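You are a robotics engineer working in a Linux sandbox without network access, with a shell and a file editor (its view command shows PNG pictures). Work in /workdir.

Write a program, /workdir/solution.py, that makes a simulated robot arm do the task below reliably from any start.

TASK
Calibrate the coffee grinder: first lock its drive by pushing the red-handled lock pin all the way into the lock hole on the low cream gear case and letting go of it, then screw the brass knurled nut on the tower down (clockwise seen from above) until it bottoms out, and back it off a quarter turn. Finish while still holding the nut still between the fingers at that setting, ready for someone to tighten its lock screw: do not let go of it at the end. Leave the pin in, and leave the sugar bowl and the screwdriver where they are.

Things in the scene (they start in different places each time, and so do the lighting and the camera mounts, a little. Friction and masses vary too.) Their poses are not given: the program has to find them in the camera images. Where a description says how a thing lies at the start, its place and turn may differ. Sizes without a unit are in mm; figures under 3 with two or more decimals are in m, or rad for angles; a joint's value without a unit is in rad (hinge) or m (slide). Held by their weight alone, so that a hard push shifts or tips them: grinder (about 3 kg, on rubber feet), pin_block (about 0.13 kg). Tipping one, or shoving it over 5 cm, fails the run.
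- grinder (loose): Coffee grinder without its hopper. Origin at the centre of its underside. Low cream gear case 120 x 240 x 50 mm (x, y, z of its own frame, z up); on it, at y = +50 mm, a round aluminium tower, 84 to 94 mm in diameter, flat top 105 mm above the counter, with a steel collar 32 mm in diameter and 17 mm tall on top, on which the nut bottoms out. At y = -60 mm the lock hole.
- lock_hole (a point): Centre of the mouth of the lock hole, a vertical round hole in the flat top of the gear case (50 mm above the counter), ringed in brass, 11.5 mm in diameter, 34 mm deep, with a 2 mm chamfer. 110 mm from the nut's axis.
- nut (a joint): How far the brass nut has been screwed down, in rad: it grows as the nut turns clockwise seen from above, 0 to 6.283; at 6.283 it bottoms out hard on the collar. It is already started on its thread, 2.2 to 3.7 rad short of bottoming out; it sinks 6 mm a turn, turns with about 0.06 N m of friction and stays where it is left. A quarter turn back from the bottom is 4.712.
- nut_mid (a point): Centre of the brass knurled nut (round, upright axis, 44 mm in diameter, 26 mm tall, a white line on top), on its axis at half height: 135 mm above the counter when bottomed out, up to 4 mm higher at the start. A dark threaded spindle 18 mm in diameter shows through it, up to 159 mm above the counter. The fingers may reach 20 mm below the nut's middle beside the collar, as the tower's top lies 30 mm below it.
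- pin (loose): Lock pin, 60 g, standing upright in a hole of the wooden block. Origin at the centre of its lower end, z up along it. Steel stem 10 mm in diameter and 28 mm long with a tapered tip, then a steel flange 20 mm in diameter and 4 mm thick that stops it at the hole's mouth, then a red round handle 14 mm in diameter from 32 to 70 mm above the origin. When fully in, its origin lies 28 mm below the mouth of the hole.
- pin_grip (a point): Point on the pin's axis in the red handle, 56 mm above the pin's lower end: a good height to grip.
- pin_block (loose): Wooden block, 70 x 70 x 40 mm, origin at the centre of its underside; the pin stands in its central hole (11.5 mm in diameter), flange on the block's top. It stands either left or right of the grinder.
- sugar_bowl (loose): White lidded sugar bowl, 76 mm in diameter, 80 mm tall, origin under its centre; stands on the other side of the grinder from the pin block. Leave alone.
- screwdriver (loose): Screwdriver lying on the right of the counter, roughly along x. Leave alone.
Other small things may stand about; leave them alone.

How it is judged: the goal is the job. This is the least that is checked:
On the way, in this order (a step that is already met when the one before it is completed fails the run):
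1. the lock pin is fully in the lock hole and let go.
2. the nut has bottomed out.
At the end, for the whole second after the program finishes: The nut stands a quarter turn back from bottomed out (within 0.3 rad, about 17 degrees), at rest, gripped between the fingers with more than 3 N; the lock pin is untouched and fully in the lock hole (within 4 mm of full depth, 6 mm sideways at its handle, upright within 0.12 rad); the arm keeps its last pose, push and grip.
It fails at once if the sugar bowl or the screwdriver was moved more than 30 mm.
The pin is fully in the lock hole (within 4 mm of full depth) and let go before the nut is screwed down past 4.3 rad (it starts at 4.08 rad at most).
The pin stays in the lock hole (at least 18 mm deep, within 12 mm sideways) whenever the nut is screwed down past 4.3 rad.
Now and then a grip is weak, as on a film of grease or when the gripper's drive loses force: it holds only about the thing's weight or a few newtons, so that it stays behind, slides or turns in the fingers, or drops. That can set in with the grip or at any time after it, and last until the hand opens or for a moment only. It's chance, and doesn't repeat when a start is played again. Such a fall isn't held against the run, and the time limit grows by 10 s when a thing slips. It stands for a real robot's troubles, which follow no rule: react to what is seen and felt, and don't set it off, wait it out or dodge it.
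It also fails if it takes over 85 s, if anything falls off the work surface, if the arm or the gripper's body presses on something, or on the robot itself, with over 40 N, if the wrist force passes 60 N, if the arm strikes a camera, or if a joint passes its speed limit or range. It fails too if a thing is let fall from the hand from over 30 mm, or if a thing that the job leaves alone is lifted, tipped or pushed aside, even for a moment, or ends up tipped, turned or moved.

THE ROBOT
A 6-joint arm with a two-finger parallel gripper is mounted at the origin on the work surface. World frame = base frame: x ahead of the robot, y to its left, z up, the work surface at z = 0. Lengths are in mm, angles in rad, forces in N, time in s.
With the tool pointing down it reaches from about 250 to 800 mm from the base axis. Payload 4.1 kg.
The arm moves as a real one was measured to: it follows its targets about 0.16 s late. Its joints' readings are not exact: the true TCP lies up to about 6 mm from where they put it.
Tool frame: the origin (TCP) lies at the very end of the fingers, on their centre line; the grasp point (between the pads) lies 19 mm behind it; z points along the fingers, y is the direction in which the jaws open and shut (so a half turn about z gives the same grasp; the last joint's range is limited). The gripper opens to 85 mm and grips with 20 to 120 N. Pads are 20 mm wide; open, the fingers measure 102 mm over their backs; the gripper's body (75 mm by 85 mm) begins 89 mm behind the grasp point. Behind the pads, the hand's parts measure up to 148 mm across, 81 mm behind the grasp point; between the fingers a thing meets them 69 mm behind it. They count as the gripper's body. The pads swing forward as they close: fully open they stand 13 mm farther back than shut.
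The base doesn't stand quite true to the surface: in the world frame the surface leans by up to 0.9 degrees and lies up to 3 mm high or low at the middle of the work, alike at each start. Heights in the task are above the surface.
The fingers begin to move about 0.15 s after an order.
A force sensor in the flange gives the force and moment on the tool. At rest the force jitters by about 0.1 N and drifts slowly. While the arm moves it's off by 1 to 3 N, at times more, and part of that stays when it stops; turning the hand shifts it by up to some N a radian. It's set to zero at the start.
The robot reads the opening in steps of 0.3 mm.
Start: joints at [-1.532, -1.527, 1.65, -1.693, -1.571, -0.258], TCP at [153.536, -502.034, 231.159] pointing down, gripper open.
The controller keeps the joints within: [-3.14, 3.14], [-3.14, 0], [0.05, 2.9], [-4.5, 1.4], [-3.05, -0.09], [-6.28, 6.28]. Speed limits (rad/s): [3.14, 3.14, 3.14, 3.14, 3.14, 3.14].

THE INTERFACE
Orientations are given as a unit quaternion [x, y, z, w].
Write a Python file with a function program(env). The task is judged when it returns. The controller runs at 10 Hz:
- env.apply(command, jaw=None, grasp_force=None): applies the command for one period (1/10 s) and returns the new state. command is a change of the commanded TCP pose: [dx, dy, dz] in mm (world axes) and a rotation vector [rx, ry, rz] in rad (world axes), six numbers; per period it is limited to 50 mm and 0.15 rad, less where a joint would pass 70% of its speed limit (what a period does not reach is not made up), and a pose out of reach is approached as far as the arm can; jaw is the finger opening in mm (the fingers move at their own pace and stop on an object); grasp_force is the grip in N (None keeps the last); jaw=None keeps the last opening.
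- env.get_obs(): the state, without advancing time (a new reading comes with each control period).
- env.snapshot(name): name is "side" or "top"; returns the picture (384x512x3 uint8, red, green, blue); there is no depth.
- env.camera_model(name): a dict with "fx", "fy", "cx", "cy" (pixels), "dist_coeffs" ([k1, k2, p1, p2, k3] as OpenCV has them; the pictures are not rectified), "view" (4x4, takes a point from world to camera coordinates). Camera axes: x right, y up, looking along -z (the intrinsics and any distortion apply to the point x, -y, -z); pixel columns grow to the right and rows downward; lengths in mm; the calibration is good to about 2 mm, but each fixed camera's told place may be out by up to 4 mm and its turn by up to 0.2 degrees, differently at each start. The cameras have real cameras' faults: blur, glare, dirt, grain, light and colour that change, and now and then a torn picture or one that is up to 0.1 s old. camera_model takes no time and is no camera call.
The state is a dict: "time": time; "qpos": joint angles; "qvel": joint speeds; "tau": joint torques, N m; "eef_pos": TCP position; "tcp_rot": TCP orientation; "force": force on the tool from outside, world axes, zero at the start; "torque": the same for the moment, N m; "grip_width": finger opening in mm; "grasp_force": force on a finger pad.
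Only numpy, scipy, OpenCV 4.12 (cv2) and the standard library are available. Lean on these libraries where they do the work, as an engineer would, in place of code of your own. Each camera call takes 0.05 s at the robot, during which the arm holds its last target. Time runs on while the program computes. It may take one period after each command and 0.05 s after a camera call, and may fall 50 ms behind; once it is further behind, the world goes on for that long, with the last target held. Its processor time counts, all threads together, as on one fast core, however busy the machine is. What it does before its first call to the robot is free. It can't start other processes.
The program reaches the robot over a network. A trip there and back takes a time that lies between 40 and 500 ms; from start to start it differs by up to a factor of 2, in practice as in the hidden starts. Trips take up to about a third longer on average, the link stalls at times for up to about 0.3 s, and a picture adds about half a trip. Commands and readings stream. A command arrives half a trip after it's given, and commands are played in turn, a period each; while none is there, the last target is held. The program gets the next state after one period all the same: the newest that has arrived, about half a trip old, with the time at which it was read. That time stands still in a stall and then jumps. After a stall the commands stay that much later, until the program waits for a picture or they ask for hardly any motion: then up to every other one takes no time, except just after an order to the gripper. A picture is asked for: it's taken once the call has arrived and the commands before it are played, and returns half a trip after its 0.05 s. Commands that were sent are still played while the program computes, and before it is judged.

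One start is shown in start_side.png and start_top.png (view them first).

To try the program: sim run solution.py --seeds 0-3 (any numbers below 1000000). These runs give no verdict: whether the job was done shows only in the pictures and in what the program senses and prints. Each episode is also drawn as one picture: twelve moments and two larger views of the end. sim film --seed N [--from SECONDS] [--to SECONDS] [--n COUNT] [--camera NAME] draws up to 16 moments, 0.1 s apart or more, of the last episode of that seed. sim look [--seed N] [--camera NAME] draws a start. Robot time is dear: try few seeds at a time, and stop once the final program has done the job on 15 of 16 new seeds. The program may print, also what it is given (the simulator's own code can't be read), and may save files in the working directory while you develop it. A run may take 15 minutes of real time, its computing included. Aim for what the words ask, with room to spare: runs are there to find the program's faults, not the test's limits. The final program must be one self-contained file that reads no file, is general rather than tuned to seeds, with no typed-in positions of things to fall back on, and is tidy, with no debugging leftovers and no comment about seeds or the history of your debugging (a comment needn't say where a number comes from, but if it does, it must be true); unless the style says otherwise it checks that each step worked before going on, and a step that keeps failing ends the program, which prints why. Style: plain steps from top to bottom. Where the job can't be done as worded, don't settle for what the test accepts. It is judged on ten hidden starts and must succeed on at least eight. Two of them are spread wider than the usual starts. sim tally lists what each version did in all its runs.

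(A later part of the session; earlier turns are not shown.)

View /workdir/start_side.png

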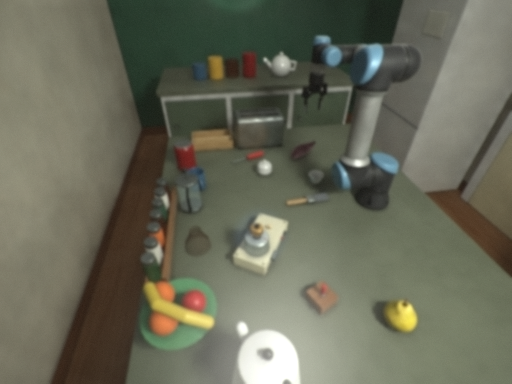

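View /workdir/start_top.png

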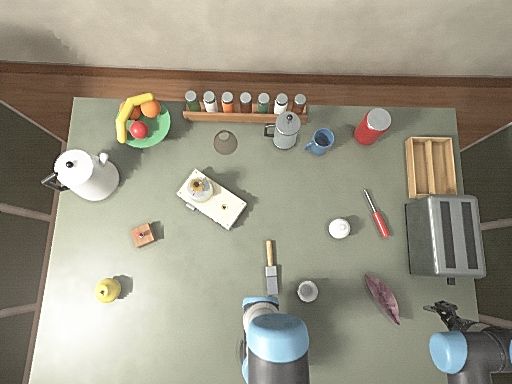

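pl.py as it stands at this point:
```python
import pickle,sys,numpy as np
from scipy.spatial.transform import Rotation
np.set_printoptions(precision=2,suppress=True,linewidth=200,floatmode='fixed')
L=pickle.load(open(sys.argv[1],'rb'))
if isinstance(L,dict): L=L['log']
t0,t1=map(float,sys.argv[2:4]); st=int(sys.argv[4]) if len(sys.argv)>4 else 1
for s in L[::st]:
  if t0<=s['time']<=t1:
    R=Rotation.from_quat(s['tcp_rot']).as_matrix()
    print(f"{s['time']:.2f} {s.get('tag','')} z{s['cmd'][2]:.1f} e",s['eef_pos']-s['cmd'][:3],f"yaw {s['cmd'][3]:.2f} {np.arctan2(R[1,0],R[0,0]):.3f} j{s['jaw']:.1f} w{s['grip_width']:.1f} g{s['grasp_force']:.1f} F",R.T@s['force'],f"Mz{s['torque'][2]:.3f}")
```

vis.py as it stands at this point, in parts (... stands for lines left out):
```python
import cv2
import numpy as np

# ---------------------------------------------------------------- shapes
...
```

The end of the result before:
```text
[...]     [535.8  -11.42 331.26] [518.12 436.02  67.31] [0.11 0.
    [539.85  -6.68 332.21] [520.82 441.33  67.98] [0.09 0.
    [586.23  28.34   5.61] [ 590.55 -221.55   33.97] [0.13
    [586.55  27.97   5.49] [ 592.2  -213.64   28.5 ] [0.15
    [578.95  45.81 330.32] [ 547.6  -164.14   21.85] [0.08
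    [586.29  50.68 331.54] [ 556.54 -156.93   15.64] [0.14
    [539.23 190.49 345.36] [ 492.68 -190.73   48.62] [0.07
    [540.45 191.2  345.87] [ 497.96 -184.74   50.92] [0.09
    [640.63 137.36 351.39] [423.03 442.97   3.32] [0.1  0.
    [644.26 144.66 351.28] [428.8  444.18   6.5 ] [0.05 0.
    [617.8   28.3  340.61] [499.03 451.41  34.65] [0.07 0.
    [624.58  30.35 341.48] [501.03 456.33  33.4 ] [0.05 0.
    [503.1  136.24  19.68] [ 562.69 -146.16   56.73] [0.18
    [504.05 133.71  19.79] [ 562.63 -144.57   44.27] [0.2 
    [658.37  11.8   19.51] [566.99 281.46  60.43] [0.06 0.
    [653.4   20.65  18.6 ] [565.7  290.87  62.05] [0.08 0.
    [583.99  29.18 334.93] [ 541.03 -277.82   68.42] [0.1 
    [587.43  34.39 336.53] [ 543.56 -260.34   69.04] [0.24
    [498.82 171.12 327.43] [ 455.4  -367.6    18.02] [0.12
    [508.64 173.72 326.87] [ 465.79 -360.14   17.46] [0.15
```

```bash
cd /workdir; cat > tail.py <<'E'


class Failure(Exception):
    """A step that keeps failing."""


def locate(env):
    """The grinder's pose (x, y, yaw), and where the pin stands relative to the grinder's origin."""
    for _ in range(3):
        views = [View(env, "top", 3), View(env, "side", 2)]
        grinder, _ = search(views, GRINDER, [0], (550, 50), (250, 400), np.arange(0, 360, 15))
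        grinder, grinder_score = search(views, GRINDER, [0], grinder[:2], (30, 30),
                                        np.degrees(grinder[2]) + np.r_[-15:16:3, 165:196:5])
        block, _ = search(views, BLOCK, [1, 2], (520, 50), (260, 550), np.arange(0, 90, 15))
        block, block_score = search(views, BLOCK, [1, 2], block[:2], (20, 20), np.arange(0, 90, 10))
        if min(grinder_score.mean(), block_score.mean()) > 0.35:
            break
    else:
        raise Failure("the grinder or the pin block can't be made out in the pictures")
    grinders = np.array([refine(view, GRINDER, grinder)[0] for view in views])
    blocks = np.array([refine(view, BLOCK, block)[0] for view in views])
    trust = np.clip(grinder_score, 0.01, 0.5) ** 4
    block_trust = np.clip(block_score, 0.01, 0.5) ** 4
    sharpness = np.array([4, 1])
    pose = np.average(grinders, axis=0, weights=trust)
    pose[2] = wrapped(np.average(grinders[:, 2], weights=trust * sharpness))
    offsets = grinders[:, :2] - pose[:2]
    pin = np.average(blocks[:, :2] - offsets * (trust / trust.max())[:, None], axis=0, weights=block_trust * sharpness)
    print("grinders", grinders, grinder_score, "blocks", blocks, block_score)
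    return pose, pin


def wrapped(angle):
    return (angle + np.pi) % (2 * np.pi) - np.pi


UP = np.array([0.0, 0.0, 1.0])


def at(xy, z):
    return np.array([xy[0], xy[1], z], float)


class Arm:
    """The arm with its tool pointing down. `target` and `yaw` are the commanded pose."""

    def __init__(self, env):
        self.env = env
        self.state = env.get_obs()
        self.target = np.array(self.state["eef_pos"], float)
        self.yaw = self.yaw_read()

    def yaw_read(self):
        axis = Rotation.from_quat(self.state["tcp_rot"]).apply([1, 0, 0])
        return np.arctan2(axis[1], axis[0])

    def yaw_reached(self):
        return self.yaw + wrapped(self.yaw_read() - self.yaw)

    def jaw_axis(self):
        return turned([0, -1, 0], self.yaw)

    def step(self, shift=(0, 0, 0), turn=0.0, jaw=None, grip=None):
        self.target = self.target + shift
        self.yaw += turn
        self.state = self.env.apply(np.r_[shift, 0, 0, turn], jaw=jaw, grasp_force=grip)

    def mean(self, key, periods=3):
        readings = []
        for _ in range(periods):
            self.step()
            readings.append(self.state[key])
        return np.mean(readings, axis=0)

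    def wait_for(self, done, periods=15):
        for _ in range(periods):
            if done():
                return True
            self.step()
        return done()

    def settle(self):
        self.wait_for(lambda: np.linalg.norm(self.state["eef_pos"] - self.target) < 1.0
                      and abs(self.yaw_reached() - self.yaw) < 0.02)

    def move(self, goal, yaw=None, speed=400.0, jaw=None):
        shift, turn = goal - self.target, 0.0 if yaw is None else yaw - self.yaw
        periods = int(np.ceil(max(np.linalg.norm(shift) / speed, abs(turn) / 1.4) * 10)) + 3
        shares = np.minimum(np.minimum(np.arange(1, periods + 1), np.arange(periods, 0, -1)), 4)
        for share in shares / shares.sum():
            self.step(shift * share, turn * share, jaw=jaw)

    def open(self, width):
        self.step(jaw=width)
        self.wait_for(lambda: self.state["grip_width"] > width - 3)

    def grip(self, width, force):
        self.step(jaw=0, grip=force)
        self.wait_for(lambda: self.state["grasp_force"] > 0.8 * force or self.state["grip_width"] < width - 6)
        self.step()
        return self.holds(width, force)

    def holds(self, width, force):
        return abs(self.state["grip_width"] - width) < 3.5 and self.state["grasp_force"] > 0.5 * force


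NUT_WIDTH, HANDLE_WIDTH = 44.0, 14.0
NUT_Z, PIN_Z = 124.0, 60.0
NUT_GRIP, PIN_GRIP = 20.0, 30.0


def centre_on_nut(arm):
    """Closes slowly until a pad meets the nut, and moves along the jaw axis to centre the hand on it."""
    arm.step(jaw=68, grip=NUT_GRIP)
    arm.settle()
    free = arm.state["force"]
    for jaw in np.arange(67.0, 25.0, -1.0):
        arm.step(jaw=jaw)
        if arm.state["grasp_force"] > 0.7:
            break
        if arm.state["grasp_force"] < 0.1:
            free = 0.7 * free + 0.3 * arm.state["force"]
    else:
        raise Failure("the fingers didn't find the nut")
    push = (arm.state["force"] - free) @ arm.jaw_axis()
    offset = np.sign(push) * max(arm.state["grip_width"] - NUT_WIDTH, 0) / 2 + push / 6
    print("probe", arm.state["grip_width"], push, offset)
    arm.step(offset * arm.jaw_axis(), jaw=68)
    arm.wait_for(lambda: arm.state["grip_width"] > 62)


def press_down(arm, lowest):
    free = arm.mean("force")
    while arm.state["eef_pos"][2] > lowest + 0.5:
        push = arm.state["force"] - free
        if push[2] > 6:
            break
        z = max(arm.target[2] - 0.8, arm.state["eef_pos"][2] - 2.5, lowest)
        side = arm.state["eef_pos"] + 0.1 * push - arm.target
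        side = 0.5 * side if np.hypot(*push[:2]) > 2 else 0 * side
        arm.step(at(side, min(z - arm.target[2], 0)))
    return free


def program(env):
    grinder, pin = locate(env)
    arm = Arm(env)
    across, along = grinder[2] + np.pi / 2, grinder[2]
    nut_seen = placed([0, 50, 0], grinder)
    arm.move(arm.target + 60 * UP)
    arm.move(at(nut_seen, 230), along)
    arm.move(at(nut_seen, NUT_Z), speed=200)
    centre_on_nut(arm)
    arm.move(arm.target, across)
    centre_on_nut(arm)
    nut = at(arm.target, 0)
    hole = nut + turned([0, -110, 0], grinder[2])
    pin = at(pin, 0) + nut - nut_seen
    print("nut", nut, nut - nut_seen, "hole", hole, "pin", pin)
    arm.move(at(nut, 210))
    arm.move(at(pin, 210), along, jaw=44)
    arm.move(at(pin, PIN_Z), speed=250)
    arm.settle()
    print(arm.grip(HANDLE_WIDTH, 20))
    arm.open(34)
    arm.move(arm.target, across)
    arm.settle()
    print(arm.grip(HANDLE_WIDTH, PIN_GRIP))
    arm.move(at(pin, PIN_Z + 35), speed=80)
    arm.move(at(pin, 235))
    arm.move(at(hole, 235))
    arm.move(at(hole, PIN_Z + 50), speed=250)
    arm.settle()
    free = press_down(arm, PIN_Z - 5)
    arm.mean("force", 5)
    print("z", arm.state["eef_pos"], arm.state["force"] - free, "hole err", arm.target - hole)
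    arm.move(arm.target + 4 * UP)
    arm.mean("force", 3)
    for d in (2.5, -5, 2.5):
        arm.step(d * arm.jaw_axis())
        arm.mean("force", 6)
    arm.move(arm.target - 2.5 * UP)
    arm.settle()
    arm.open(40)
    arm.move(at(hole, 200))
    arm.move(at(nut, 200), jaw=70)
    arm.move(at(nut, NUT_Z), speed=200)
    arm.settle()
    arm.step(jaw=48)
    arm.mean("force", 3)
    print(arm.grip(NUT_WIDTH, NUT_GRIP))
    base = arm.mean("torque")[2]
    start = arm.yaw
    while arm.state["torque"][2] - base < 0.35 and start - arm.yaw < 4.5:
        turn = 0.1 if start - arm.yaw < 1.9 else 0.04
        arm.step(-UP * turn * 6 / (2 * np.pi), -turn)
    arm.mean("force", 10)
    for turn in [0.02] * 15 + [0.05] * 26:
        arm.step(UP * turn * 6 / (2 * np.pi), turn)
    arm.mean("force", 10)
    arm.step(-UP)
    arm.mean("force", 20)
E
cat > wrap.py <<'E'


import pickle as _pk, os as _os, time as _t, sys as _sys
_program = program
class _Env:
    def __init__(s, env):
        s.e = env; s.d = {'cam': {n: env.camera_model(n) for n in ('top', 'side')}, 'top': [], 'side': [], 'log': []}
        o = env.get_obs(); x = Rotation.from_quat(o['tcp_rot']).apply([1, 0, 0])
        s.cmd = np.r_[o['eef_pos'], np.arctan2(x[1], x[0])]; s.jaw = 85
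    def camera_model(s, n): return s.e.camera_model(n)
    def get_obs(s): return s.e.get_obs()
    def snapshot(s, n):
        im = s.e.snapshot(n); s.d[n].append(im); return im
    def apply(s, c, jaw=None, grasp_force=None):
        o = s.e.apply(c, jaw=jaw, grasp_force=grasp_force)
        s.cmd = s.cmd + np.r_[c[:3], c[5]]; s.jaw = s.jaw if jaw is None else jaw
        f = _sys._getframe(1)
        while 'self' in f.f_locals: f = f.f_back
        s.d['log'].append(dict(o, cmd=s.cmd, jaw=s.jaw, tag=f'{f.f_code.co_name[:10]}:{f.f_lineno}')); return o
def program(env):
    np.set_printoptions(precision=2, suppress=True, linewidth=200)
    e = _Env(env)
    try: _program(e)
    finally:
        n = f'runs/r{int(_t.time()*10)%10**6}_{_os.getpid()}.pkl'
        _pk.dump(e.d, open(n, 'wb')); print(n)
E
mkdir -p runs; sed -i 's/^import numpy as np$/import numpy as np\nfrom scipy.spatial.transform import Rotation/' vis.py
cat vis.py tail.py wrap.py > dev.py; sim run dev.py --seeds 1; python3 pl.py $(ls -t runs/*|head -1) 17 90 | cut -c1-140 | awk 'NR>95 || NR%3==0' | head -250
```

```text
seed 1: ran (52.93 s, 0.44 s of it while the program computed)
  peaks (forces smoothed over 0.04 s; joint_speed as a share of its limit): {'wrist_N': 17.22, 'joint_speed': 0.52}
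  printed:
    grinders [[631.35 144.2    0.53]
     [631.35 138.34   0.54]] [0.57 0.75] blocks [[543.3  431.75   1.39]
     [545.52 426.54   1.42]] [0.84 0.85]
    probe 52.032 1.6405480459572552 4.289424674326208
    probe 47.153999999999996 3.1626583445267342 2.1041097240877873
    nut [609.88 181.68   0.  ] [ 4.   -2.62  0.  ] hole [665.91  87.01   0.  ] pin [547.74 426.33   0.  ]
    True
    True
    z [666.72  86.99  69.1 ] [-2.96 -0.2  17.02] hole err [-0.   0.  67.4]
    True
    runs/r169853_12940.pkl
seed 1 drawn, picture: /workdir/pics/film_14_1.png
1 run
17.27 program:332 z60.0 e [0.01 0.00 0.00] yaw 0.99 0.675 j34.0 w33.9 g0.0 F [ 5.53 -7.81 -0.27] Mz0.148
17.52 program:332 z60.0 e [ 0.01 -0.00  0.02] yaw 1.39 0.957 j34.0 w33.9 g0.0 F [ 8.27 -7.22  0.14] Mz0.148
17.88 program:332 z60.0 e [-0.01  0.01  0.00] yaw 1.78 1.423 j34.0 w33.9 g0.0 F [10.06 -5.40 -0.63] Mz0.145
18.18 program:332 z60.0 e [-0.00 -0.00 -0.01] yaw 2.07 1.814 j34.0 w33.9 g0.0 F [11.18 -3.86 -0.60] Mz0.111
18.48 program:333 z60.0 e [-0.02  0.00 -0.01] yaw 2.11 2.069 j34.0 w33.9 g0.0 F [11.64 -3.03 -0.64] Mz0.113
18.77 program:334 z60.0 e [ 0.00 -0.01 -0.00] yaw 2.11 2.104 j0.0 w33.9 g0.0 F [11.35 -2.36  0.07] Mz0.076
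19.07 program:334 z60.0 e [0.08 0.09 0.16] yaw 2.11 2.105 j0.0 w11.7 g32.1 F [11.39 -2.24 -1.33] Mz0.090
19.38 program:335 z65.2 e [ 0.06  0.08 -5.02] yaw 2.11 2.105 j0.0 w11.7 g32.0 F [11.28 -2.16  0.07] Mz0.094
19.68 program:335 z84.5 e [ -0.08  -0.03 -17.22] yaw 2.11 2.105 j0.0 w11.7 g31.9 F [11.97 -3.57  0.47] Mz0.113
19.97 program:335 z95.0 e [ 0.01  0.03 -9.90] yaw 2.11 2.105 j0.0 w11.7 g32.0 F [11.90 -1.99  0.45] Mz0.103
20.27 program:336 z147.5 e [ -0.15  -0.09 -48.35] yaw 2.11 2.105 j0.0 w11.7 g31.9 F [12.19 -1.79  1.92] Mz0.091
20.57 program:336 z226.2 e [  0.53   0.25 -68.92] yaw 2.11 2.105 j0.0 w11.7 g31.9 F [10.96 -3.00  1.03] Mz0.062
20.87 program:337 z235.0 e [ -9.24  28.24 -10.05] yaw 2.11 2.105 j0.0 w11.7 g32.0 F [11.75 -3.15  0.44] Mz0.102
21.17 program:337 z235.0 e [-32.46  94.29  -0.34] yaw 2.11 2.106 j0.0 w11.7 g32.0 F [13.19 -2.17  1.88] Mz0.077
21.48 program:337 z235.0 e [-34.38 102.11  -0.02] yaw 2.11 2.105 j0.0 w11.7 g32.0 F [11.67 -1.98  1.27] Mz0.091
21.77 program:337 z235.0 e [-24.78  74.64  -0.04] yaw 2.11 2.105 j0.0 w11.7 g32.0 F [10.27 -1.62  0.44] Mz0.077
22.07 program:338 z216.2 e [-3.21 10.09 18.37] yaw 2.11 2.104 j0.0 w11.7 g32.0 F [ 9.93 -1.56 -0.20] Mz0.086
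22.37 program:338 z147.5 e [ 0.28  0.26 62.49] yaw 2.11 2.105 j0.0 w11.7 g32.0 F [12.08 -3.06 -0.71] Mz0.091
22.67 program:338 z110.0 e [ 0.34 -0.01 34.95] yaw 2.11 2.105 j0.0 w11.7 g32.0 F [10.41 -2.86  0.57] Mz0.105
22.97 program:339 z110.0 e [-0.12  0.00  2.10] yaw 2.11 2.105 j0.0 w11.7 g32.0 F [12.12 -1.91  0.35] Mz0.085
23.27 press_down:299 z110.0 e [-0.05  0.00 -0.05] yaw 2.11 2.105 j0.0 w11.7 g32.0 F [12.19 -2.44  0.02] Mz0.081
23.57 press_down:307 z108.4 e [-0.03  0.01  1.51] yaw 2.11 2.105 j0.0 w11.7 g32.0 F [12.33 -2.48  0.05] Mz0.078
23.87 press_down:307 z106.3 e [-0.05  0.01  1.80] yaw 2.11 2.105 j0.0 w11.7 g32.0 F [11.80 -2.30  0.19] Mz0.103
24.16 press_down:307 z104.3 e [-0.04  0.01  1.81] yaw 2.11 2.105 j0.0 w11.7 g32.0 F [11.82 -2.75  0.17] Mz0.101
24.48 press_down:307 z102.3 e [-0.05  0.02  1.78] yaw 2.11 2.105 j0.0 w11.7 g32.0 F [11.72 -2.54  0.65] Mz0.092
24.75 press_down:307 z100.2 e [-0.04  0.01  1.91] yaw 2.11 2.105 j0.0 w11.7 g32.0 F [12.01 -1.80  0.80] Mz0.082
25.07 press_down:307 z98.1 e [-0.03 -0.01  1.90] yaw 2.11 2.105 j0.0 w11.7 g32.0 F [11.30 -2.17  0.42] Mz0.085
25.38 press_down:307 z96.3 e [-0.04 -0.00  1.62] yaw 2.11 2.105 j0.0 w11.7 g32.0 F [12.10 -2.20  0.57] Mz0.075
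25.67 press_down:307 z94.1 e [-0.04  0.02  1.86] yaw 2.11 2.105 j0.0 w11.7 g32.0 F [11.51 -1.82  0.39] Mz0.092
25.97 press_down:307 z92.0 e [-0.05  0.02  1.91] yaw 2.11 2.105 j0.0 w11.7 g32.0 F [11.80 -1.67  0.27] Mz0.090
26.27 press_down:307 z90.0 e [-0.05  0.00  1.79] yaw 2.11 2.105 j0.0 w11.7 g32.0 F [11.33 -2.07  0.67] Mz0.101
26.57 press_down:307 z87.9 e [-0.06  0.01  1.78] yaw 2.11 2.105 j0.0 w11.7 g32.0 F [11.31 -2.47  0.87] Mz0.092
26.67 press_down:307 z87.2 e [-0.05 -0.00  1.89] yaw 2.11 2.105 j0.0 w11.7 g32.0 F [11.30 -2.38  0.27] Mz0.084
26.77 press_down:307 z86.6 e [-0.04 -0.01  1.85] yaw 2.11 2.105 j0.0 w11.7 g32.0 F [11.20 -2.57 -0.01] Mz0.099
26.80 press_down:307 z85.9 e [-0.03  0.00  2.26] yaw 2.11 2.105 j0.0 w11.7 g32.0 F [11.20 -2.89  0.05] Mz0.082
26.97 press_down:307 z85.7 e [-0.05  0.02  1.38] yaw 2.11 2.105 j0.0 w11.7 g32.0 F [11.56 -2.63  0.73] Mz0.093
27.07 press_down:307 z84.9 e [-0.04 -0.01  1.76] yaw 2.11 2.105 j0.0 w11.7 g32.0 F [11.65 -2.13  0.63] Mz0.088
27.17 press_down:307 z84.1 e [-0.03 -0.01  2.09] yaw 2.11 2.105 j0.0 w11.7 g32.0 F [11.26 -2.47  0.38] Mz0.082
27.27 press_down:307 z83.7 e [-0.05  0.01  1.75] yaw 2.11 2.105 j0.0 w11.7 g32.0 F [11.46 -2.50  0.84] Mz0.086
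27.38 press_down:307 z82.9 e [-0.05 -0.00  1.66] yaw 2.11 2.105 j0.0 w11.7 g32.0 F [11.71 -2.49  0.83] Mz0.091
27.46 press_down:307 z82.1 e [-0.05 -0.01  1.95] yaw 2.11 2.105 j0.0 w11.7 g32.0 F [11.66 -2.71  0.95] Mz0.088
27.57 press_down:307 z81.6 e [-0.06  0.02  1.83] yaw 2.11 2.105 j0.0 w11.7 g32.0 F [11.79 -2.74  0.78] Mz0.084
27.68 press_down:307 z80.9 e [-0.04  0.01  1.74] yaw 2.11 2.105 j0.0 w11.7 g32.0 F [11.18 -2.38  0.41] Mz0.099
27.77 press_down:307 z80.1 e [-0.05 -0.01  1.83] yaw 2.11 2.105 j0.0 w11.7 g32.0 F [11.78 -2.51  0.14] Mz0.098
27.88 press_down:307 z79.4 e [-0.05  0.00  1.84] yaw 2.11 2.105 j0.0 w11.7 g32.0 F [11.89 -2.38  0.73] Mz0.088
27.97 press_down:307 z78.7 e [-0.04  0.01  1.87] yaw 2.11 2.105 j0.0 w11.7 g32.0 F [12.02 -2.09  0.57] Mz0.092
28.07 press_down:307 z78.1 e [-0.05 -0.00  1.80] yaw 2.11 2.105 j0.0 w11.7 g32.0 F [11.46 -2.06  0.29] Mz0.096
28.18 press_down:307 z77.4 e [-0.05  0.01  1.77] yaw 2.11 2.105 j0.0 w11.7 g32.0 F [11.37 -1.97  0.52] Mz0.083
28.24 press_down:307 z76.6 e [-0.05 -0.00  2.08] yaw 2.11 2.105 j0.0 w11.7 g32.0 F [11.38 -1.88  0.56] Mz0.080
28.35 press_down:307 z76.2 e [-0.04  0.00  1.77] yaw 2.11 2.105 j0.0 w11.7 g32.0 F [11.13 -1.75  0.50] Mz0.073
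28.47 press_down:307 z75.5 e [-0.05  0.01  1.70] yaw 2.11 2.105 j0.0 w11.7 g32.0 F [10.96 -1.97  0.27] Mz0.076
28.57 press_down:307 z74.7 e [-0.04  0.00  1.89] yaw 2.11 2.105 j0.0 w11.7 g32.0 F [11.00 -2.51  0.63] Mz0.095
28.68 press_down:307 z74.0 e [-0.04  0.00  1.83] yaw 2.11 2.105 j0.0 w11.7 g32.0 F [11.25 -2.33  0.67] Mz0.081
28.77 press_down:307 z73.4 e [-0.05  0.03  1.78] yaw 2.11 2.105 j0.0 w11.7 g32.0 F [11.09 -2.36  0.72] Mz0.071
28.86 press_down:307 z72.6 e [-0.06 -0.00  1.91] yaw 2.11 2.105 j0.0 w11.7 g32.0 F [11.51 -2.18  0.47] Mz0.097
28.98 press_down:307 z72.0 e [-0.05  0.01  1.75] yaw 2.11 2.105 j0.0 w11.7 g32.0 F [11.61 -1.86  0.62] Mz0.081
29.06 press_down:307 z71.3 e [-0.05  0.01  1.92] yaw 2.11 2.105 j0.0 w11.7 g32.0 F [11.66 -1.79  0.97] Mz0.079
29.17 press_down:307 z70.7 e [-0.06  0.00  1.77] yaw 2.11 2.105 j0.0 w11.7 g32.0 F [11.99 -1.50  0.64] Mz0.074
29.26 press_down:307 z69.9 e [-0.03  0.01  1.90] yaw 2.11 2.105 j0.0 w11.7 g32.0 F [11.83 -2.02  0.82] Mz0.083
29.36 press_down:307 z69.3 e [-0.06  0.01  1.83] yaw 2.11 2.105 j0.0 w11.7 g32.0 F [11.60 -2.18  0.61] Mz0.088
29.48 press_down:307 z68.6 e [-0.05  0.01  1.72] yaw 2.11 2.105 j0.0 w11.7 g32.0 F [12.06 -2.30  0.57] Mz0.078
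29.54 press_down:307 z67.8 e [-0.04  0.01  2.07] yaw 2.11 2.105 j0.0 w11.7 g32.0 F [11.61 -1.96  0.27] Mz0.098
29.68 press_down:307 z67.4 e [ 0.17 -0.01  1.99] yaw 2.11 2.105 j0.0 w11.7 g32.5 F [12.27 -2.84 -6.13] Mz0.068
29.77 program:341 z67.4 e [ 0.45 -0.02  1.85] yaw 2.11 2.105 j0.0 w11.7 g33.0 F [ 13.23  -4.35 -11.78] Mz0.084
29.87 program:341 z67.4 e [ 0.66 -0.04  1.74] yaw 2.11 2.105 j0.0 w11.7 g33.4 F [ 13.16  -4.40 -15.55] Mz0.090
29.98 program:341 z67.4 e [ 0.76 -0.03  1.70] yaw 2.11 2.105 j0.0 w11.7 g33.5 F [ 13.39  -4.80 -16.51] Mz0.095
30.07 program:341 z67.4 e [ 0.80 -0.03  1.72] yaw 2.11 2.105 j0.0 w11.7 g33.5 F [ 13.32  -4.85 -17.22] Mz0.086
30.17 program:341 z67.4 e [ 0.80 -0.03  1.71] yaw 2.11 2.105 j0.0 w11.7 g33.5 F [ 13.34  -4.96 -17.07] Mz0.086
30.27 program:343 z68.1 e [ 0.79 -0.03  1.03] yaw 2.11 2.105 j0.0 w11.7 g33.5 F [ 13.39  -5.20 -17.19] Mz0.091
30.36 program:343 z69.4 e [ 0.79 -0.03 -0.29] yaw 2.11 2.105 j0.0 w11.7 g33.5 F [ 13.56  -4.89 -16.69] Mz0.104
30.47 program:343 z70.7 e [ 0.69 -0.03 -1.53] yaw 2.11 2.105 j0.0 w11.7 g33.1 F [ 12.49  -2.96 -11.74] Mz0.075
30.57 program:343 z71.4 e [ 0.47 -0.03 -1.93] yaw 2.11 2.105 j0.0 w11.7 g32.2 F [11.00 -1.20 -2.46] Mz0.084
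30.67 program:344 z71.4 e [ 0.00 -0.00 -1.58] yaw 2.11 2.105 j0.0 w11.7 g31.9 F [12.05 -2.13  0.77] Mz0.099
30.77 program:344 z71.4 e [-0.04 -0.01 -0.71] yaw 2.11 2.105 j0.0 w11.7 g31.9 F [12.26 -2.51  0.65] Mz0.091
30.88 program:344 z71.4 e [-0.02  0.00 -0.25] yaw 2.11 2.105 j0.0 w11.7 g31.9 F [11.75 -1.97  0.60] Mz0.075
30.98 program:346 z71.4 e [-2.19 -1.27 -0.13] yaw 2.11 2.105 j0.0 w11.7 g31.9 F [11.59 -1.86  0.84] Mz0.078
31.07 program:347 z71.4 e [-2.13 -1.13 -0.11] yaw 2.11 2.105 j0.0 w11.7 g31.9 F [11.67 -2.00  0.84] Mz0.082
31.17 program:347 z71.4 e [-1.30 -0.82 -0.09] yaw 2.11 2.105 j0.0 w11.7 g32.0 F [11.14 -4.58  0.26] Mz0.094
31.27 program:347 z71.4 e [-0.80 -0.68 -0.24] yaw 2.11 2.105 j0.0 w11.7 g32.1 F [10.47 -8.49 -1.09] Mz0.084
31.37 program:347 z71.4 e [-0.69 -0.63 -0.31] yaw 2.11 2.105 j0.0 w11.7 g32.1 F [11.11 -9.14 -1.24] Mz0.101
31.48 program:347 z71.4 e [-0.64 -0.60 -0.30] yaw 2.11 2.105 j0.0 w11.7 g32.2 F [10.88 -9.66 -1.32] Mz0.092
31.57 program:347 z71.4 e [-0.64 -0.63 -0.32] yaw 2.11 2.105 j0.0 w11.7 g32.2 F [ 10.74 -10.01  -1.03] Mz0.102
31.68 program:346 z71.4 e [ 3.69  1.93 -0.30] yaw 2.11 2.105 j0.0 w11.7 g32.2 F [11.01 -9.86 -1.28] Mz0.108
31.77 program:347 z71.4 e [ 3.57  1.77 -0.28] yaw 2.11 2.105 j0.0 w11.7 g32.1 F [10.62 -7.75 -0.25] Mz0.101
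31.85 program:347 z71.4 e [ 2.55  1.38 -0.24] yaw 2.11 2.105 j0.0 w11.7 g32.0 F [12.01 -2.67  0.02] Mz0.096
31.98 program:347 z71.4 e [1.09 0.51 0.14] yaw 2.11 2.105 j0.0 w11.7 g31.9 F [10.98  2.69  1.44] Mz0.088
32.07 program:347 z71.4 e [0.86 0.36 0.27] yaw 2.11 2.105 j0.0 w11.7 g31.9 F [10.34  4.73  2.04] Mz0.094
32.17 program:347 z71.4 e [0.78 0.34 0.30] yaw 2.11 2.105 j0.0 w11.7 g31.9 F [10.45  5.30  2.46] Mz0.089
32.27 program:347 z71.4 e [0.74 0.34 0.29] yaw 2.11 2.105 j0.0 w11.7 g31.9 F [10.23  5.49  2.21] Mz0.083
32.38 program:346 z71.4 e [-1.41 -0.93  0.30] yaw 2.11 2.105 j0.0 w11.7 g31.9 F [10.42  5.74  2.42] Mz0.074
32.48 program:347 z71.4 e [-1.37 -0.83  0.25] yaw 2.11 2.105 j0.0 w11.7 g32.0 F [10.39  4.35  1.93] Mz0.088
32.56 program:347 z71.4 e [-0.87 -0.62  0.20] yaw 2.11 2.105 j0.0 w11.7 g32.0 F [10.76 -0.47  0.49] Mz0.093
32.67 program:347 z71.4 e [-0.41 -0.24 -0.05] yaw 2.11 2.105 j0.0 w11.7 g32.0 F [11.73 -2.51  0.59] Mz0.096
32.77 program:347 z71.4 e [-0.17 -0.07 -0.09] yaw 2.11 2.105 j0.0 w11.7 g32.0 F [12.13 -2.86  0.32] Mz0.110
32.87 program:347 z71.4 e [-0.09 -0.03 -0.09] yaw 2.11 2.105 j0.0 w11.7 g32.0 F [11.83 -2.36  0.58] Mz0.097
32.97 program:347 z71.4 e [-0.05 -0.01 -0.08] yaw 2.11 2.105 j0.0 w11.7 g32.0 F [11.72 -2.84  0.20] Mz0.082
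33.08 program:348 z71.0 e [-0.05  0.01  0.34] yaw 2.11 2.105 j0.0 w11.7 g32.0 F [11.92 -2.61  0.53] Mz0.091
33.17 program:348 z70.1 e [-0.05 -0.00  1.16] yaw 2.11 2.105 j0.0 w11.7 g32.0 F [11.73 -2.78  0.16] Mz0.116
33.27 program:348 z69.3 e [-0.05  0.00  1.76] yaw 2.11 2.105 j0.0 w11.7 g32.0 F [11.73 -2.79  0.34] Mz0.105
33.36 program:348 z68.9 e [-0.04  0.01  1.75] yaw 2.11 2.105 j0.0 w11.7 g32.0 F [11.88 -2.81  0.13] Mz0.112
33.48 program:349 z68.9 e [-0.05  0.02  0.92] yaw 2.11 2.105 j0.0 w11.7 g32.0 F [11.56 -2.85  0.77] Mz0.107
33.58 program:350 z68.9 e [0.08 0.00 0.56] yaw 2.11 2.105 j40.0 w11.7 g32.3 F [12.34 -3.58 -4.12] Mz0.095
33.67 program:350 z68.9 e [0.20 0.02 0.55] yaw 2.11 2.105 j40.0 w11.7 g32.4 F [12.59 -3.50 -5.13] Mz0.092
33.77 program:350 z68.9 e [0.17 0.01 0.42] yaw 2.11 2.105 j40.0 w15.2 g0.0 F [11.96 -2.67  0.17] Mz0.090
33.87 program:350 z68.9 e [0.01 0.01 0.08] yaw 2.11 2.105 j40.0 w28.7 g0.0 F [12.07 -2.83  0.19] Mz0.109
33.97 program:350 z68.9 e [0.01 0.01 0.00] yaw 2.11 2.105 j40.0 w39.8 g0.0 F [11.75 -2.91  0.06] Mz0.099
34.08 program:351 z77.1 e [ 0.01  0.00 -8.18] yaw 2.11 2.105 j40.0 w40.1 g0.0 F [11.78 -3.05 -0.30] Mz0.095
34.17 program:351 z93.5 e [ -0.09   0.01 -24.29] yaw 2.11 2.105 j40.0 w40.1 g0.0 F [11.88 -2.96  0.81] Mz0.106
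34.24 program:351 z118.1 e [ -0.16   0.02 -46.73] yaw 2.11 2.105 j40.0 w40.1 g0.0 F [11.72 -3.02  0.16] Mz0.092
34.38 program:351 z150.8 e [ -0.14  -0.00 -66.38] yaw 2.11 2.105 j40.0 w40.1 g0.0 F [11.29 -3.49  1.27] Mz0.100
34.48 program:351 z175.4 e [  0.09  -0.03 -72.10] yaw 2.11 2.105 j40.0 w40.1 g0.0 F [11.59 -1.81  1.14] Mz0.091
34.56 program:351 z191.8 e [  0.45  -0.03 -66.80] yaw 2.11 2.105 j40.0 w40.1 g0.0 F [11.38 -1.15 -0.46] Mz0.096
34.67 program:351 z200.0 e [  0.83  -0.06 -45.52] yaw 2.11 2.105 j40.0 w40.1 g0.0 F [11.30 -3.81 -0.32] Mz0.114
34.77 program:352 z200.0 e [  5.40  -7.94 -22.25] yaw 2.11 2.105 j70.0 w40.1 g0.0 F [10.81 -3.42 -0.53] Mz0.110
34.88 program:352 z200.0 e [ 14.33 -23.41  -8.53] yaw 2.11 2.105 j70.0 w40.1 g0.0 F [ 9.62 -2.12 -0.36] Mz0.085
34.97 program:352 z200.0 e [ 26.00 -43.48  -2.87] yaw 2.11 2.105 j70.0 w42.5 g0.0 F [ 9.87 -2.89 -1.37] Mz0.088
35.08 program:352 z200.0 e [ 33.21 -55.80  -0.88] yaw 2.11 2.105 j70.0 w58.5 g0.0 F [ 9.46 -2.44 -0.00] Mz0.088
35.17 program:352 z200.0 e [ 32.04 -53.50  -0.29] yaw 2.11 2.105 j70.0 w69.9 g0.0 F [ 9.46 -3.15  0.15] Mz0.098
35.27 program:352 z200.0 e [ 24.05 -39.71  -0.03] yaw 2.11 2.105 j70.0 w69.9 g0.0 F [12.74 -2.87  0.44] Mz0.109
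35.37 program:353 z195.2 e [ 13.57 -22.08   4.84] yaw 2.11 2.106 j70.0 w69.9 g0.0 F [13.54 -2.01  0.87] Mz0.116
35.48 program:353 z185.7 e [ 5.10 -8.04 14.22] yaw 2.11 2.106 j70.0 w69.9 g0.0 F [12.82 -1.65 -1.80] Mz0.080
35.58 program:353 z171.5 e [ 1.70 -2.38 26.01] yaw 2.11 2.106 j70.0 w69.9 g0.0 F [11.96 -2.65 -0.61] Mz0.104
35.67 program:353 z152.5 e [ 0.70 -0.75 39.21] yaw 2.11 2.106 j70.0 w69.9 g0.0 F [11.75 -1.48 -1.40] Mz0.082
35.77 program:353 z138.2 e [ 0.43 -0.16 41.74] yaw 2.11 2.105 j70.0 w69.9 g0.0 F [11.96 -2.00 -1.23] Mz0.094
35.88 program:353 z128.7 e [ 0.38 -0.04 35.87] yaw 2.11 2.105 j70.0 w69.9 g0.0 F [12.15 -2.64 -0.35] Mz0.098
35.97 program:353 z124.0 e [ 0.21 -0.01 26.29] yaw 2.11 2.105 j70.0 w69.9 g0.0 F [12.40 -2.70 -0.90] Mz0.088
36.08 program:354 z124.0 e [ 0.04 -0.02 12.86] yaw 2.11 2.105 j70.0 w69.9 g0.0 F [11.70 -2.00  0.65] Mz0.093
36.17 program:354 z124.0 e [-0.07 -0.01  4.94] yaw 2.11 2.105 j70.0 w69.9 g0.0 F [11.77 -2.98  0.43] Mz0.103
36.26 program:354 z124.0 e [-0.06 -0.02  1.85] yaw 2.11 2.105 j70.0 w69.9 g0.0 F [12.26 -2.42 -0.37] Mz0.090
36.36 program:354 z124.0 e [-0.05 -0.00  0.50] yaw 2.11 2.105 j70.0 w69.9 g0.0 F [11.78 -2.49 -0.48] Mz0.082
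36.45 program:355 z124.0 e [-0.00  0.01  0.18] yaw 2.11 2.105 j48.0 w69.9 g0.0 F [11.74 -2.69 -0.68] Mz0.097
36.57 program:356 z124.0 e [-0.00  0.01  0.06] yaw 2.11 2.105 j48.0 w69.9 g0.0 F [11.59 -2.35 -0.34] Mz0.087
36.67 program:356 z124.0 e [0.00 0.00 0.03] yaw 2.11 2.105 j48.0 w66.4 g0.0 F [11.55 -2.38 -0.14] Mz0.093
36.77 program:356 z124.0 e [-0.01  0.01  0.00] yaw 2.11 2.105 j48.0 w51.5 g0.0 F [11.60 -2.34 -0.14] Mz0.077
36.88 program:357 z124.0 e [0.00 0.01 0.01] yaw 2.11 2.105 j0.0 w48.0 g0.0 F [11.59 -2.32 -0.55] Mz0.090
36.98 program:357 z124.0 e [-0.01  0.02  0.00] yaw 2.11 2.105 j0.0 w48.0 g0.0 F [11.28 -2.53 -0.46] Mz0.105
37.07 program:357 z124.0 e [ 0.01  0.00 -0.00] yaw 2.11 2.105 j0.0 w45.5 g0.0 F [11.73 -2.32 -0.39] Mz0.102
37.17 program:357 z124.0 e [0.06 0.04 0.24] yaw 2.11 2.105 j0.0 w42.8 g21.8 F [12.15 -3.05 -2.86] Mz0.083
37.27 program:357 z124.0 e [0.06 0.02 0.23] yaw 2.11 2.105 j0.0 w42.8 g21.8 F [12.40 -3.13 -2.84] Mz0.091
37.38 program:358 z124.0 e [0.05 0.01 0.23] yaw 2.11 2.105 j0.0 w42.8 g21.8 F [12.21 -3.08 -2.72] Mz0.088
37.48 program:358 z124.0 e [0.06 0.02 0.25] yaw 2.11 2.105 j0.0 w42.8 g21.8 F [12.24 -3.26 -2.87] Mz0.093
37.58 program:358 z124.0 e [0.08 0.02 0.26] yaw 2.11 2.105 j0.0 w42.8 g21.8 F [12.05 -3.28 -2.57] Mz0.079
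37.67 program:362 z123.9 e [0.07 0.03 0.36] yaw 2.01 2.105 j0.0 w42.8 g21.8 F [12.28 -3.06 -2.72] Mz0.096
37.77 program:362 z123.8 e [0.07 0.02 0.44] yaw 1.91 2.102 j0.0 w42.8 g21.9 F [11.83 -3.47 -2.54] Mz0.160
37.86 program:362 z123.7 e [0.06 0.04 0.49] yaw 1.81 2.062 j0.0 w42.8 g21.8 F [11.98 -3.42 -2.94] Mz0.169
37.97 program:362 z123.6 e [0.05 0.03 0.50] yaw 1.71 1.976 j0.0 w42.8 g21.8 F [11.85 -4.15 -3.12] Mz0.171
38.08 program:362 z123.5 e [0.07 0.01 0.49] yaw 1.61 1.874 j0.0 w42.8 g21.9 F [12.24 -5.31 -2.84] Mz0.194
38.16 program:362 z123.4 e [0.05 0.03 0.52] yaw 1.51 1.792 j0.0 w42.8 g21.9 F [11.93 -5.76 -2.95] Mz0.199
38.27 program:362 z123.3 e [0.05 0.01 0.53] yaw 1.41 1.684 j0.0 w42.8 g21.9 F [11.11 -4.47 -3.21] Mz0.199
38.37 program:362 z123.2 e [0.03 0.02 0.51] yaw 1.31 1.584 j0.0 w42.8 g21.9 F [ 9.78 -6.21 -4.56] Mz0.198
38.47 program:362 z123.1 e [ 0.03 -0.00  0.50] yaw 1.21 1.485 j0.0 w42.8 g21.9 F [10.97 -7.53 -3.75] Mz0.211
38.57 program:362 z123.0 e [0.03 0.02 0.52] yaw 1.11 1.385 j0.0 w42.8 g21.9 F [ 9.87 -6.65 -3.05] Mz0.222
38.67 program:362 z122.9 e [ 0.04 -0.00  0.50] yaw 1.01 1.276 j0.0 w42.8 g21.9 F [ 9.31 -7.78 -3.32] Mz0.222
38.74 program:362 z122.8 e [ 0.03 -0.00  0.52] yaw 0.91 1.210 j0.0 w42.8 g21.9 F [ 8.17 -8.26 -3.98] Mz0.222
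38.88 program:362 z122.7 e [0.02 0.02 0.50] yaw 0.81 1.076 j0.0 w42.8 g21.9 F [ 7.10 -8.07 -3.04] Mz0.231
38.92 program:362 z122.6 e [0.03 0.02 0.57] yaw 0.71 1.035 j0.0 w42.8 g21.9 F [ 7.07 -8.90 -3.19] Mz0.217
38.92 program:362 z122.6 e [0.03 0.02 0.67] yaw 0.61 1.035 j0.0 w42.8 g21.9 F [ 7.07 -8.90 -3.19] Mz0.217
39.17 program:362 z122.5 e [0.03 0.00 0.52] yaw 0.51 0.788 j0.0 w42.8 g21.9 F [ 5.55 -9.41 -3.16] Mz0.226
39.27 program:362 z122.4 e [ 0.01 -0.00  0.51] yaw 0.41 0.731 j0.0 w42.8 g21.9 F [ 4.91 -9.12 -3.38] Mz0.231
39.38 program:362 z122.3 e [0.01 0.02 0.59] yaw 0.31 0.680 j0.0 w42.8 g21.9 F [ 5.40 -9.35 -3.54] Mz0.244
39.48 program:362 z122.2 e [0.01 0.00 0.62] yaw 0.21 0.600 j0.0 w42.8 g21.9 F [ 4.84 -9.87 -3.05] Mz0.237
39.58 program:362 z122.1 e [0.01 0.01 0.56] yaw 0.17 0.507 j0.0 w42.8 g21.9 F [ 3.69 -8.62 -2.93] Mz0.241
39.66 program:362 z122.1 e [0.02 0.01 0.53] yaw 0.13 0.425 j0.0 w42.8 g21.9 F [ 3.09 -8.35 -3.03] Mz0.225
39.77 program:362 z122.1 e [-0.00  0.02  0.45] yaw 0.09 0.310 j0.0 w42.8 g21.9 F [ 2.33 -8.86 -4.57] Mz0.207
39.85 program:362 z122.0 e [ 0.02 -0.01  0.45] yaw 0.05 0.246 j0.0 w42.8 g21.9 F [ 0.80 -8.15 -3.55] Mz0.207
39.98 program:362 z122.0 e [-0.00  0.00  0.40] yaw 0.01 0.174 j0.0 w42.8 g21.9 F [ 1.39 -6.85 -3.71] Mz0.193
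40.08 program:362 z121.9 e [-0.01  0.00  0.39] yaw -0.03 0.129 j0.0 w42.8 g21.9 F [ 0.60 -7.00 -3.37] Mz0.181
40.14 program:362 z121.9 e [ 0.01 -0.01  0.42] yaw -0.07 0.101 j0.0 w42.8 g21.9 F [ 0.72 -8.30 -3.44] Mz0.189
40.26 program:362 z121.9 e [ 0.00 -0.01  0.41] yaw -0.11 0.054 j0.0 w42.8 g21.9 F [ 0.57 -7.75 -4.02] Mz0.198
40.38 program:362 z121.8 e [-0.02 -0.01  0.38] yaw -0.15 0.007 j0.0 w42.8 g21.9 F [ 0.61 -7.12 -4.25] Mz0.196
40.47 program:362 z121.8 e [-0.01  0.02  0.40] yaw -0.19 -0.030 j0.0 w42.8 g21.9 F [ 0.57 -6.75 -3.86] Mz0.176
40.57 program:362 z121.8 e [ 0.01 -0.01  0.40] yaw -0.23 -0.070 j0.0 w42.8 g21.9 F [ 0.28 -6.29 -3.42] Mz0.174
40.67 program:362 z121.7 e [-0.00 -0.01  0.40] yaw -0.27 -0.110 j0.0 w42.8 g21.9 F [-0.12 -5.91 -3.33] Mz0.165
40.77 program:362 z121.7 e [-0.01 -0.01  0.41] yaw -0.31 -0.153 j0.0 w42.8 g21.9 F [-0.23 -6.71 -3.56] Mz0.186
40.87 program:362 z121.6 e [-0.02 -0.00  0.40] yaw -0.35 -0.190 j0.0 w42.8 g21.9 F [-0.17 -5.98 -4.04] Mz0.171
40.98 program:362 z121.6 e [ 0.00 -0.01  0.41] yaw -0.39 -0.233 j0.0 w42.8 g21.9 F [ 0.35 -5.83 -4.71] Mz0.166
41.06 program:362 z121.6 e [-0.01 -0.01  0.41] yaw -0.43 -0.266 j0.0 w42.8 g21.9 F [-0.54 -6.50 -4.04] Mz0.164
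41.17 program:362 z121.5 e [-0.01  0.01  0.42] yaw -0.47 -0.310 j0.0 w42.8 g21.9 F [ 0.13 -4.95 -3.85] Mz0.145
41.27 program:362 z121.5 e [-0.02  0.00  0.41] yaw -0.51 -0.350 j0.0 w42.8 g21.9 F [-1.00 -5.35 -4.39] Mz0.167
41.38 program:362 z121.4 e [-0.02 -0.01  0.39] yaw -0.55 -0.393 j0.0 w42.8 g21.9 F [-1.23 -4.26 -5.25] Mz0.135
41.46 program:362 z121.4 e [-0.02 -0.00  0.41] yaw -0.59 -0.426 j0.0 w42.8 g21.9 F [-1.49 -3.76 -5.65] Mz0.144
41.58 program:362 z121.4 e [-0.03 -0.01  0.39] yaw -0.63 -0.473 j0.0 w42.8 g21.9 F [-1.29 -3.58 -4.43] Mz0.139
41.67 program:362 z121.3 e [-0.03 -0.00  0.38] yaw -0.67 -0.510 j0.0 w42.8 g21.9 F [-2.06 -3.94 -3.54] Mz0.145
41.77 program:362 z121.3 e [-0.02 -0.02  0.39] yaw -0.71 -0.553 j0.0 w42.8 g21.9 F [-1.26 -3.73 -4.60] Mz0.146
41.88 program:362 z121.3 e [-0.04  0.00  0.39] yaw -0.75 -0.593 j0.0 w42.8 g21.9 F [-0.90 -2.73 -4.09] Mz0.118
41.97 program:362 z121.2 e [-0.05 -0.00  0.38] yaw -0.79 -0.630 j0.0 w42.8 g21.9 F [-1.37 -2.93 -4.41] Mz0.131
42.07 program:362 z121.2 e [-0.03 -0.02  0.40] yaw -0.83 -0.670 j0.0 w42.8 g21.9 F [-1.57 -2.24 -4.12] Mz0.128
42.15 program:362 z121.1 e [-0.05  0.01  0.40] yaw -0.87 -0.703 j0.0 w42.8 g21.9 F [-1.72 -2.36 -4.74] Mz0.110
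42.26 program:362 z121.1 e [-0.05 -0.00  0.39] yaw -0.91 -0.746 j0.0 w42.8 g21.9 F [-1.64 -2.27 -4.62] Mz0.127
42.38 program:362 z121.1 e [-0.04  0.00  0.40] yaw -0.95 -0.793 j0.0 w42.8 g21.9 F [-1.54 -1.96 -4.48] Mz0.114
42.47 program:362 z121.0 e [-0.04  0.00  0.41] yaw -0.99 -0.830 j0.0 w42.8 g21.9 F [-1.43 -1.59 -3.81] Mz0.100
42.58 program:362 z121.0 e [-0.04  0.00  0.40] yaw -1.03 -0.873 j0.0 w42.8 g21.9 F [-1.97 -1.54 -4.39] Mz0.101
42.67 program:362 z120.9 e [-0.05  0.03  0.39] yaw -1.07 -0.910 j0.0 w42.8 g21.9 F [-2.06 -0.93 -4.27] Mz0.103
42.77 program:362 z120.9 e [-0.06  0.03  0.39] yaw -1.11 -0.953 j0.0 w42.8 g21.9 F [-0.98  0.12 -3.77] Mz0.083
42.88 program:362 z120.9 e [-0.05  0.03  0.40] yaw -1.15 -0.993 j0.0 w42.8 g21.9 F [-1.39  0.28 -3.85] Mz0.084
42.97 program:362 z120.8 e [-0.06  0.03  0.39] yaw -1.19 -1.030 j0.0 w42.8 g21.9 F [-0.71 -0.09 -3.64] Mz0.095
43.08 program:362 z120.8 e [-0.06  0.02  0.39] yaw -1.23 -1.073 j0.0 w42.8 g21.9 F [-0.48  0.96 -4.01] Mz0.101
43.17 program:362 z120.8 e [-0.05  0.01  0.39] yaw -1.27 -1.110 j0.0 w42.8 g21.9 F [-2.01  0.83 -4.57] Mz0.078
43.27 program:362 z120.7 e [-0.06  0.04  0.40] yaw -1.31 -1.153 j0.0 w42.8 g21.9 F [-0.61  1.04 -4.42] Mz0.637
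43.38 program:363 z120.7 e [ 0.06 -0.17  0.42] yaw -1.31 -1.192 j0.0 w42.8 g21.9 F [ 2.19  1.15 -4.73] Mz0.985
43.48 program:363 z120.7 e [ 0.09 -0.17  0.39] yaw -1.31 -1.232 j0.0 w42.8 g21.9 F [ 1.13  0.62 -4.60] Mz1.105
43.58 program:363 z120.7 e [ 0.09 -0.13  0.35] yaw -1.31 -1.272 j0.0 w42.8 g21.9 F [ 1.40  1.19 -3.99] Mz1.131
43.67 program:363 z120.7 e [ 0.08 -0.10  0.31] yaw -1.31 -1.299 j0.0 w42.8 g22.0 F [ 1.66  1.55 -4.06] Mz1.079
43.77 program:363 z120.7 e [ 0.11 -0.16  0.34] yaw -1.31 -1.309 j0.0 w42.8 g22.0 F [ 2.02  1.27 -3.67] Mz1.081
43.88 program:363 z120.7 e [ 0.10 -0.17  0.31] yaw -1.31 -1.312 j0.0 w42.8 g21.9 F [ 2.46  1.31 -3.96] Mz1.162
43.98 program:363 z120.7 e [ 0.10 -0.12  0.32] yaw -1.31 -1.313 j0.0 w42.8 g22.0 F [ 2.01  1.12 -3.93] Mz1.063
44.06 program:363 z120.7 e [ 0.10 -0.12  0.32] yaw -1.31 -1.314 j0.0 w42.8 g22.0 F [ 2.09  1.14 -3.99] Mz1.082
44.17 program:363 z120.7 e [ 0.10 -0.13  0.31] yaw -1.31 -1.314 j0.0 w42.8 g22.0 F [ 1.54  1.19 -3.94] Mz1.077
44.26 program:363 z120.7 e [ 0.09 -0.12  0.31] yaw -1.31 -1.314 j0.0 w42.8 g22.0 F [ 1.85  1.06 -4.03] Mz1.073
44.34 program:365 z120.7 e [ 0.10 -0.11  0.31] yaw -1.29 -1.314 j0.0 w42.8 g22.0 F [ 1.90  0.93 -4.05] Mz1.080
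44.48 program:365 z120.8 e [ 0.08 -0.12  0.27] yaw -1.27 -1.314 j0.0 w42.8 g22.0 F [ 1.74  1.10 -3.90] Mz1.079
44.56 program:365 z120.8 e [ 0.09 -0.11  0.26] yaw -1.25 -1.309 j0.0 w42.8 g22.0 F [ 2.16  0.93 -3.94] Mz0.961
44.66 program:365 z120.8 e [ 0.09 -0.13  0.24] yaw -1.23 -1.295 j0.0 w42.8 g21.9 F [ 1.23  1.16 -2.92] Mz0.625
44.77 program:365 z120.8 e [ 0.09 -0.12  0.23] yaw -1.21 -1.276 j0.0 w42.8 g21.9 F [ 0.87  0.95 -2.78] Mz0.204
44.88 program:365 z120.8 e [ 0.08 -0.10  0.23] yaw -1.19 -1.255 j0.0 w42.8 g21.9 F [ 1.34  1.05 -3.63] Mz-0.068
44.97 program:365 z120.9 e [ 0.09 -0.12  0.22] yaw -1.17 -1.237 j0.0 w42.8 g21.9 F [ 1.11  0.83 -3.36] Mz-0.050
45.07 program:365 z120.9 e [ 0.09 -0.12  0.24] yaw -1.15 -1.217 j0.0 w42.8 g21.9 F [ 0.29  0.92 -3.75] Mz-0.065
45.17 program:365 z120.9 e [ 0.11 -0.13  0.24] yaw -1.13 -1.197 j0.0 w42.8 g21.9 F [ 0.18  0.54 -3.99] Mz-0.065
45.27 program:365 z120.9 e [ 0.11 -0.12  0.24] yaw -1.11 -1.177 j0.0 w42.8 g21.9 F [-0.09  0.54 -3.96] Mz-0.050
45.37 program:365 z120.9 e [ 0.11 -0.12  0.24] yaw -1.09 -1.157 j0.0 w42.8 g21.9 F [ 0.16 -0.46 -4.14] Mz-0.044
45.48 program:365 z120.9 e [ 0.11 -0.12  0.24] yaw -1.07 -1.136 j0.0 w42.8 g21.9 F [ 0.06 -0.30 -4.17] Mz-0.048
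45.57 program:365 z121.0 e [ 0.12 -0.10  0.24] yaw -1.05 -1.117 j0.0 w42.8 g21.9 F [ 0.69 -0.05 -3.24] Mz-0.042
45.67 program:365 z121.0 e [ 0.12 -0.11  0.23] yaw -1.03 -1.097 j0.0 w42.8 g21.9 F [ 0.33  0.40 -3.31] Mz-0.060
45.77 program:365 z121.0 e [ 0.11 -0.11  0.23] yaw -1.01 -1.077 j0.0 w42.8 g21.9 F [ 0.63  0.25 -3.44] Mz-0.040
45.88 program:365 z121.1 e [ 0.11 -0.11  0.19] yaw -0.96 -1.056 j0.0 w42.8 g21.9 F [ 0.18  0.34 -3.71] Mz-0.044
45.95 program:365 z121.1 e [ 0.13 -0.12  0.18] yaw -0.91 -1.041 j0.0 w42.8 g21.9 F [-0.01 -0.31 -3.85] Mz-0.048
46.05 program:365 z121.1 e [ 0.12 -0.11  0.14] yaw -0.86 -1.015 j0.0 w42.8 g21.9 F [-0.50 -0.58 -3.64] Mz-0.046
46.17 program:365 z121.2 e [ 0.13 -0.11  0.15] yaw -0.81 -0.963 j0.0 w42.8 g21.9 F [ 0.03 -0.20 -2.50] Mz-0.058
46.18 program:365 z121.2 e [ 0.13 -0.10  0.10] yaw -0.76 -0.960 j0.0 w42.8 g21.9 F [ 0.19 -0.70 -2.81] Mz-0.038
46.37 program:365 z121.3 e [ 0.14 -0.09  0.14] yaw -0.71 -0.871 j0.0 w42.8 g21.9 F [ 0.24 -2.06 -2.84] Mz-0.028
46.48 program:365 z121.3 e [ 0.15 -0.09  0.14] yaw -0.66 -0.819 j0.0 w42.8 g21.9 F [-0.63 -2.50 -4.06] Mz-0.010
46.58 program:365 z121.4 e [ 0.13 -0.08  0.12] yaw -0.61 -0.771 j0.0 w42.8 g21.9 F [-0.20 -1.36 -3.13] Mz-0.037
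46.66 program:365 z121.4 e [ 0.15 -0.07  0.15] yaw -0.56 -0.729 j0.0 w42.8 g21.9 F [-0.86 -2.69 -3.14] Mz-0.014
46.76 program:365 z121.5 e [ 0.17 -0.07  0.15] yaw -0.51 -0.679 j0.0 w42.8 g21.9 F [ 0.53 -3.25 -2.94] Mz0.005
46.87 program:365 z121.5 e [ 0.16 -0.07  0.13] yaw -0.46 -0.625 j0.0 w42.8 g21.9 F [ 0.25 -4.31 -3.25] Mz0.015
46.95 program:365 z121.6 e [ 0.17 -0.05  0.15] yaw -0.41 -0.584 j0.0 w42.8 g21.9 F [-0.93 -4.38 -2.82] Mz0.004
47.06 program:365 z121.6 e [ 0.18 -0.05  0.14] yaw -0.36 -0.529 j0.0 w42.8 g21.9 F [-0.26 -4.63 -3.14] Mz0.006
47.17 program:365 z121.7 e [ 0.17 -0.04  0.14] yaw -0.31 -0.471 j0.0 w42.8 g21.9 F [-0.13 -4.73 -2.42] Mz0.006
47.27 program:365 z121.7 e [ 0.16 -0.02  0.13] yaw -0.26 -0.425 j0.0 w42.8 g21.9 F [ 0.29 -4.80 -2.93] Mz0.021
47.38 program:365 z121.8 e [ 0.17 -0.01  0.14] yaw -0.21 -0.371 j0.0 w42.8 g21.9 F [ 0.87 -4.56 -3.44] Mz0.002
47.47 program:365 z121.8 e [ 0.17 -0.01  0.13] yaw -0.16 -0.325 j0.0 w42.8 g21.9 F [ 0.78 -5.50 -3.70] Mz0.011
47.57 program:365 z121.9 e [0.18 0.00 0.15] yaw -0.11 -0.275 j0.0 w42.8 g21.9 F [ 1.85 -5.62 -2.96] Mz0.022
47.67 program:365 z121.9 e [0.18 0.03 0.16] yaw -0.06 -0.225 j0.0 w42.8 g21.9 F [ 1.31 -5.76 -3.33] Mz0.015
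47.77 program:365 z122.0 e [0.17 0.02 0.14] yaw -0.01 -0.171 j0.0 w42.8 g21.9 F [ 1.14 -7.84 -3.60] Mz0.042
47.87 program:365 z122.0 e [0.17 0.05 0.13] yaw 0.04 -0.125 j0.0 w42.8 g21.9 F [ 1.86 -6.97 -3.51] Mz0.052
47.97 program:365 z122.1 e [0.18 0.05 0.17] yaw 0.09 -0.075 j0.0 w42.8 g21.9 F [ 2.27 -7.02 -2.73] Mz0.042
48.08 program:365 z122.1 e [0.16 0.05 0.13] yaw 0.14 -0.021 j0.0 w42.8 g21.9 F [ 3.00 -6.31 -3.18] Mz0.052
48.17 program:365 z122.2 e [0.16 0.07 0.15] yaw 0.19 0.025 j0.0 w42.8 g21.9 F [ 2.92 -6.78 -3.25] Mz0.046
48.27 program:365 z122.2 e [0.16 0.08 0.16] yaw 0.24 0.075 j0.0 w42.8 g21.9 F [ 2.79 -7.05 -3.23] Mz0.040
48.38 program:365 z122.2 e [0.16 0.11 0.15] yaw 0.29 0.129 j0.0 w42.8 g21.9 F [ 2.86 -7.81 -2.83] Mz0.052
```

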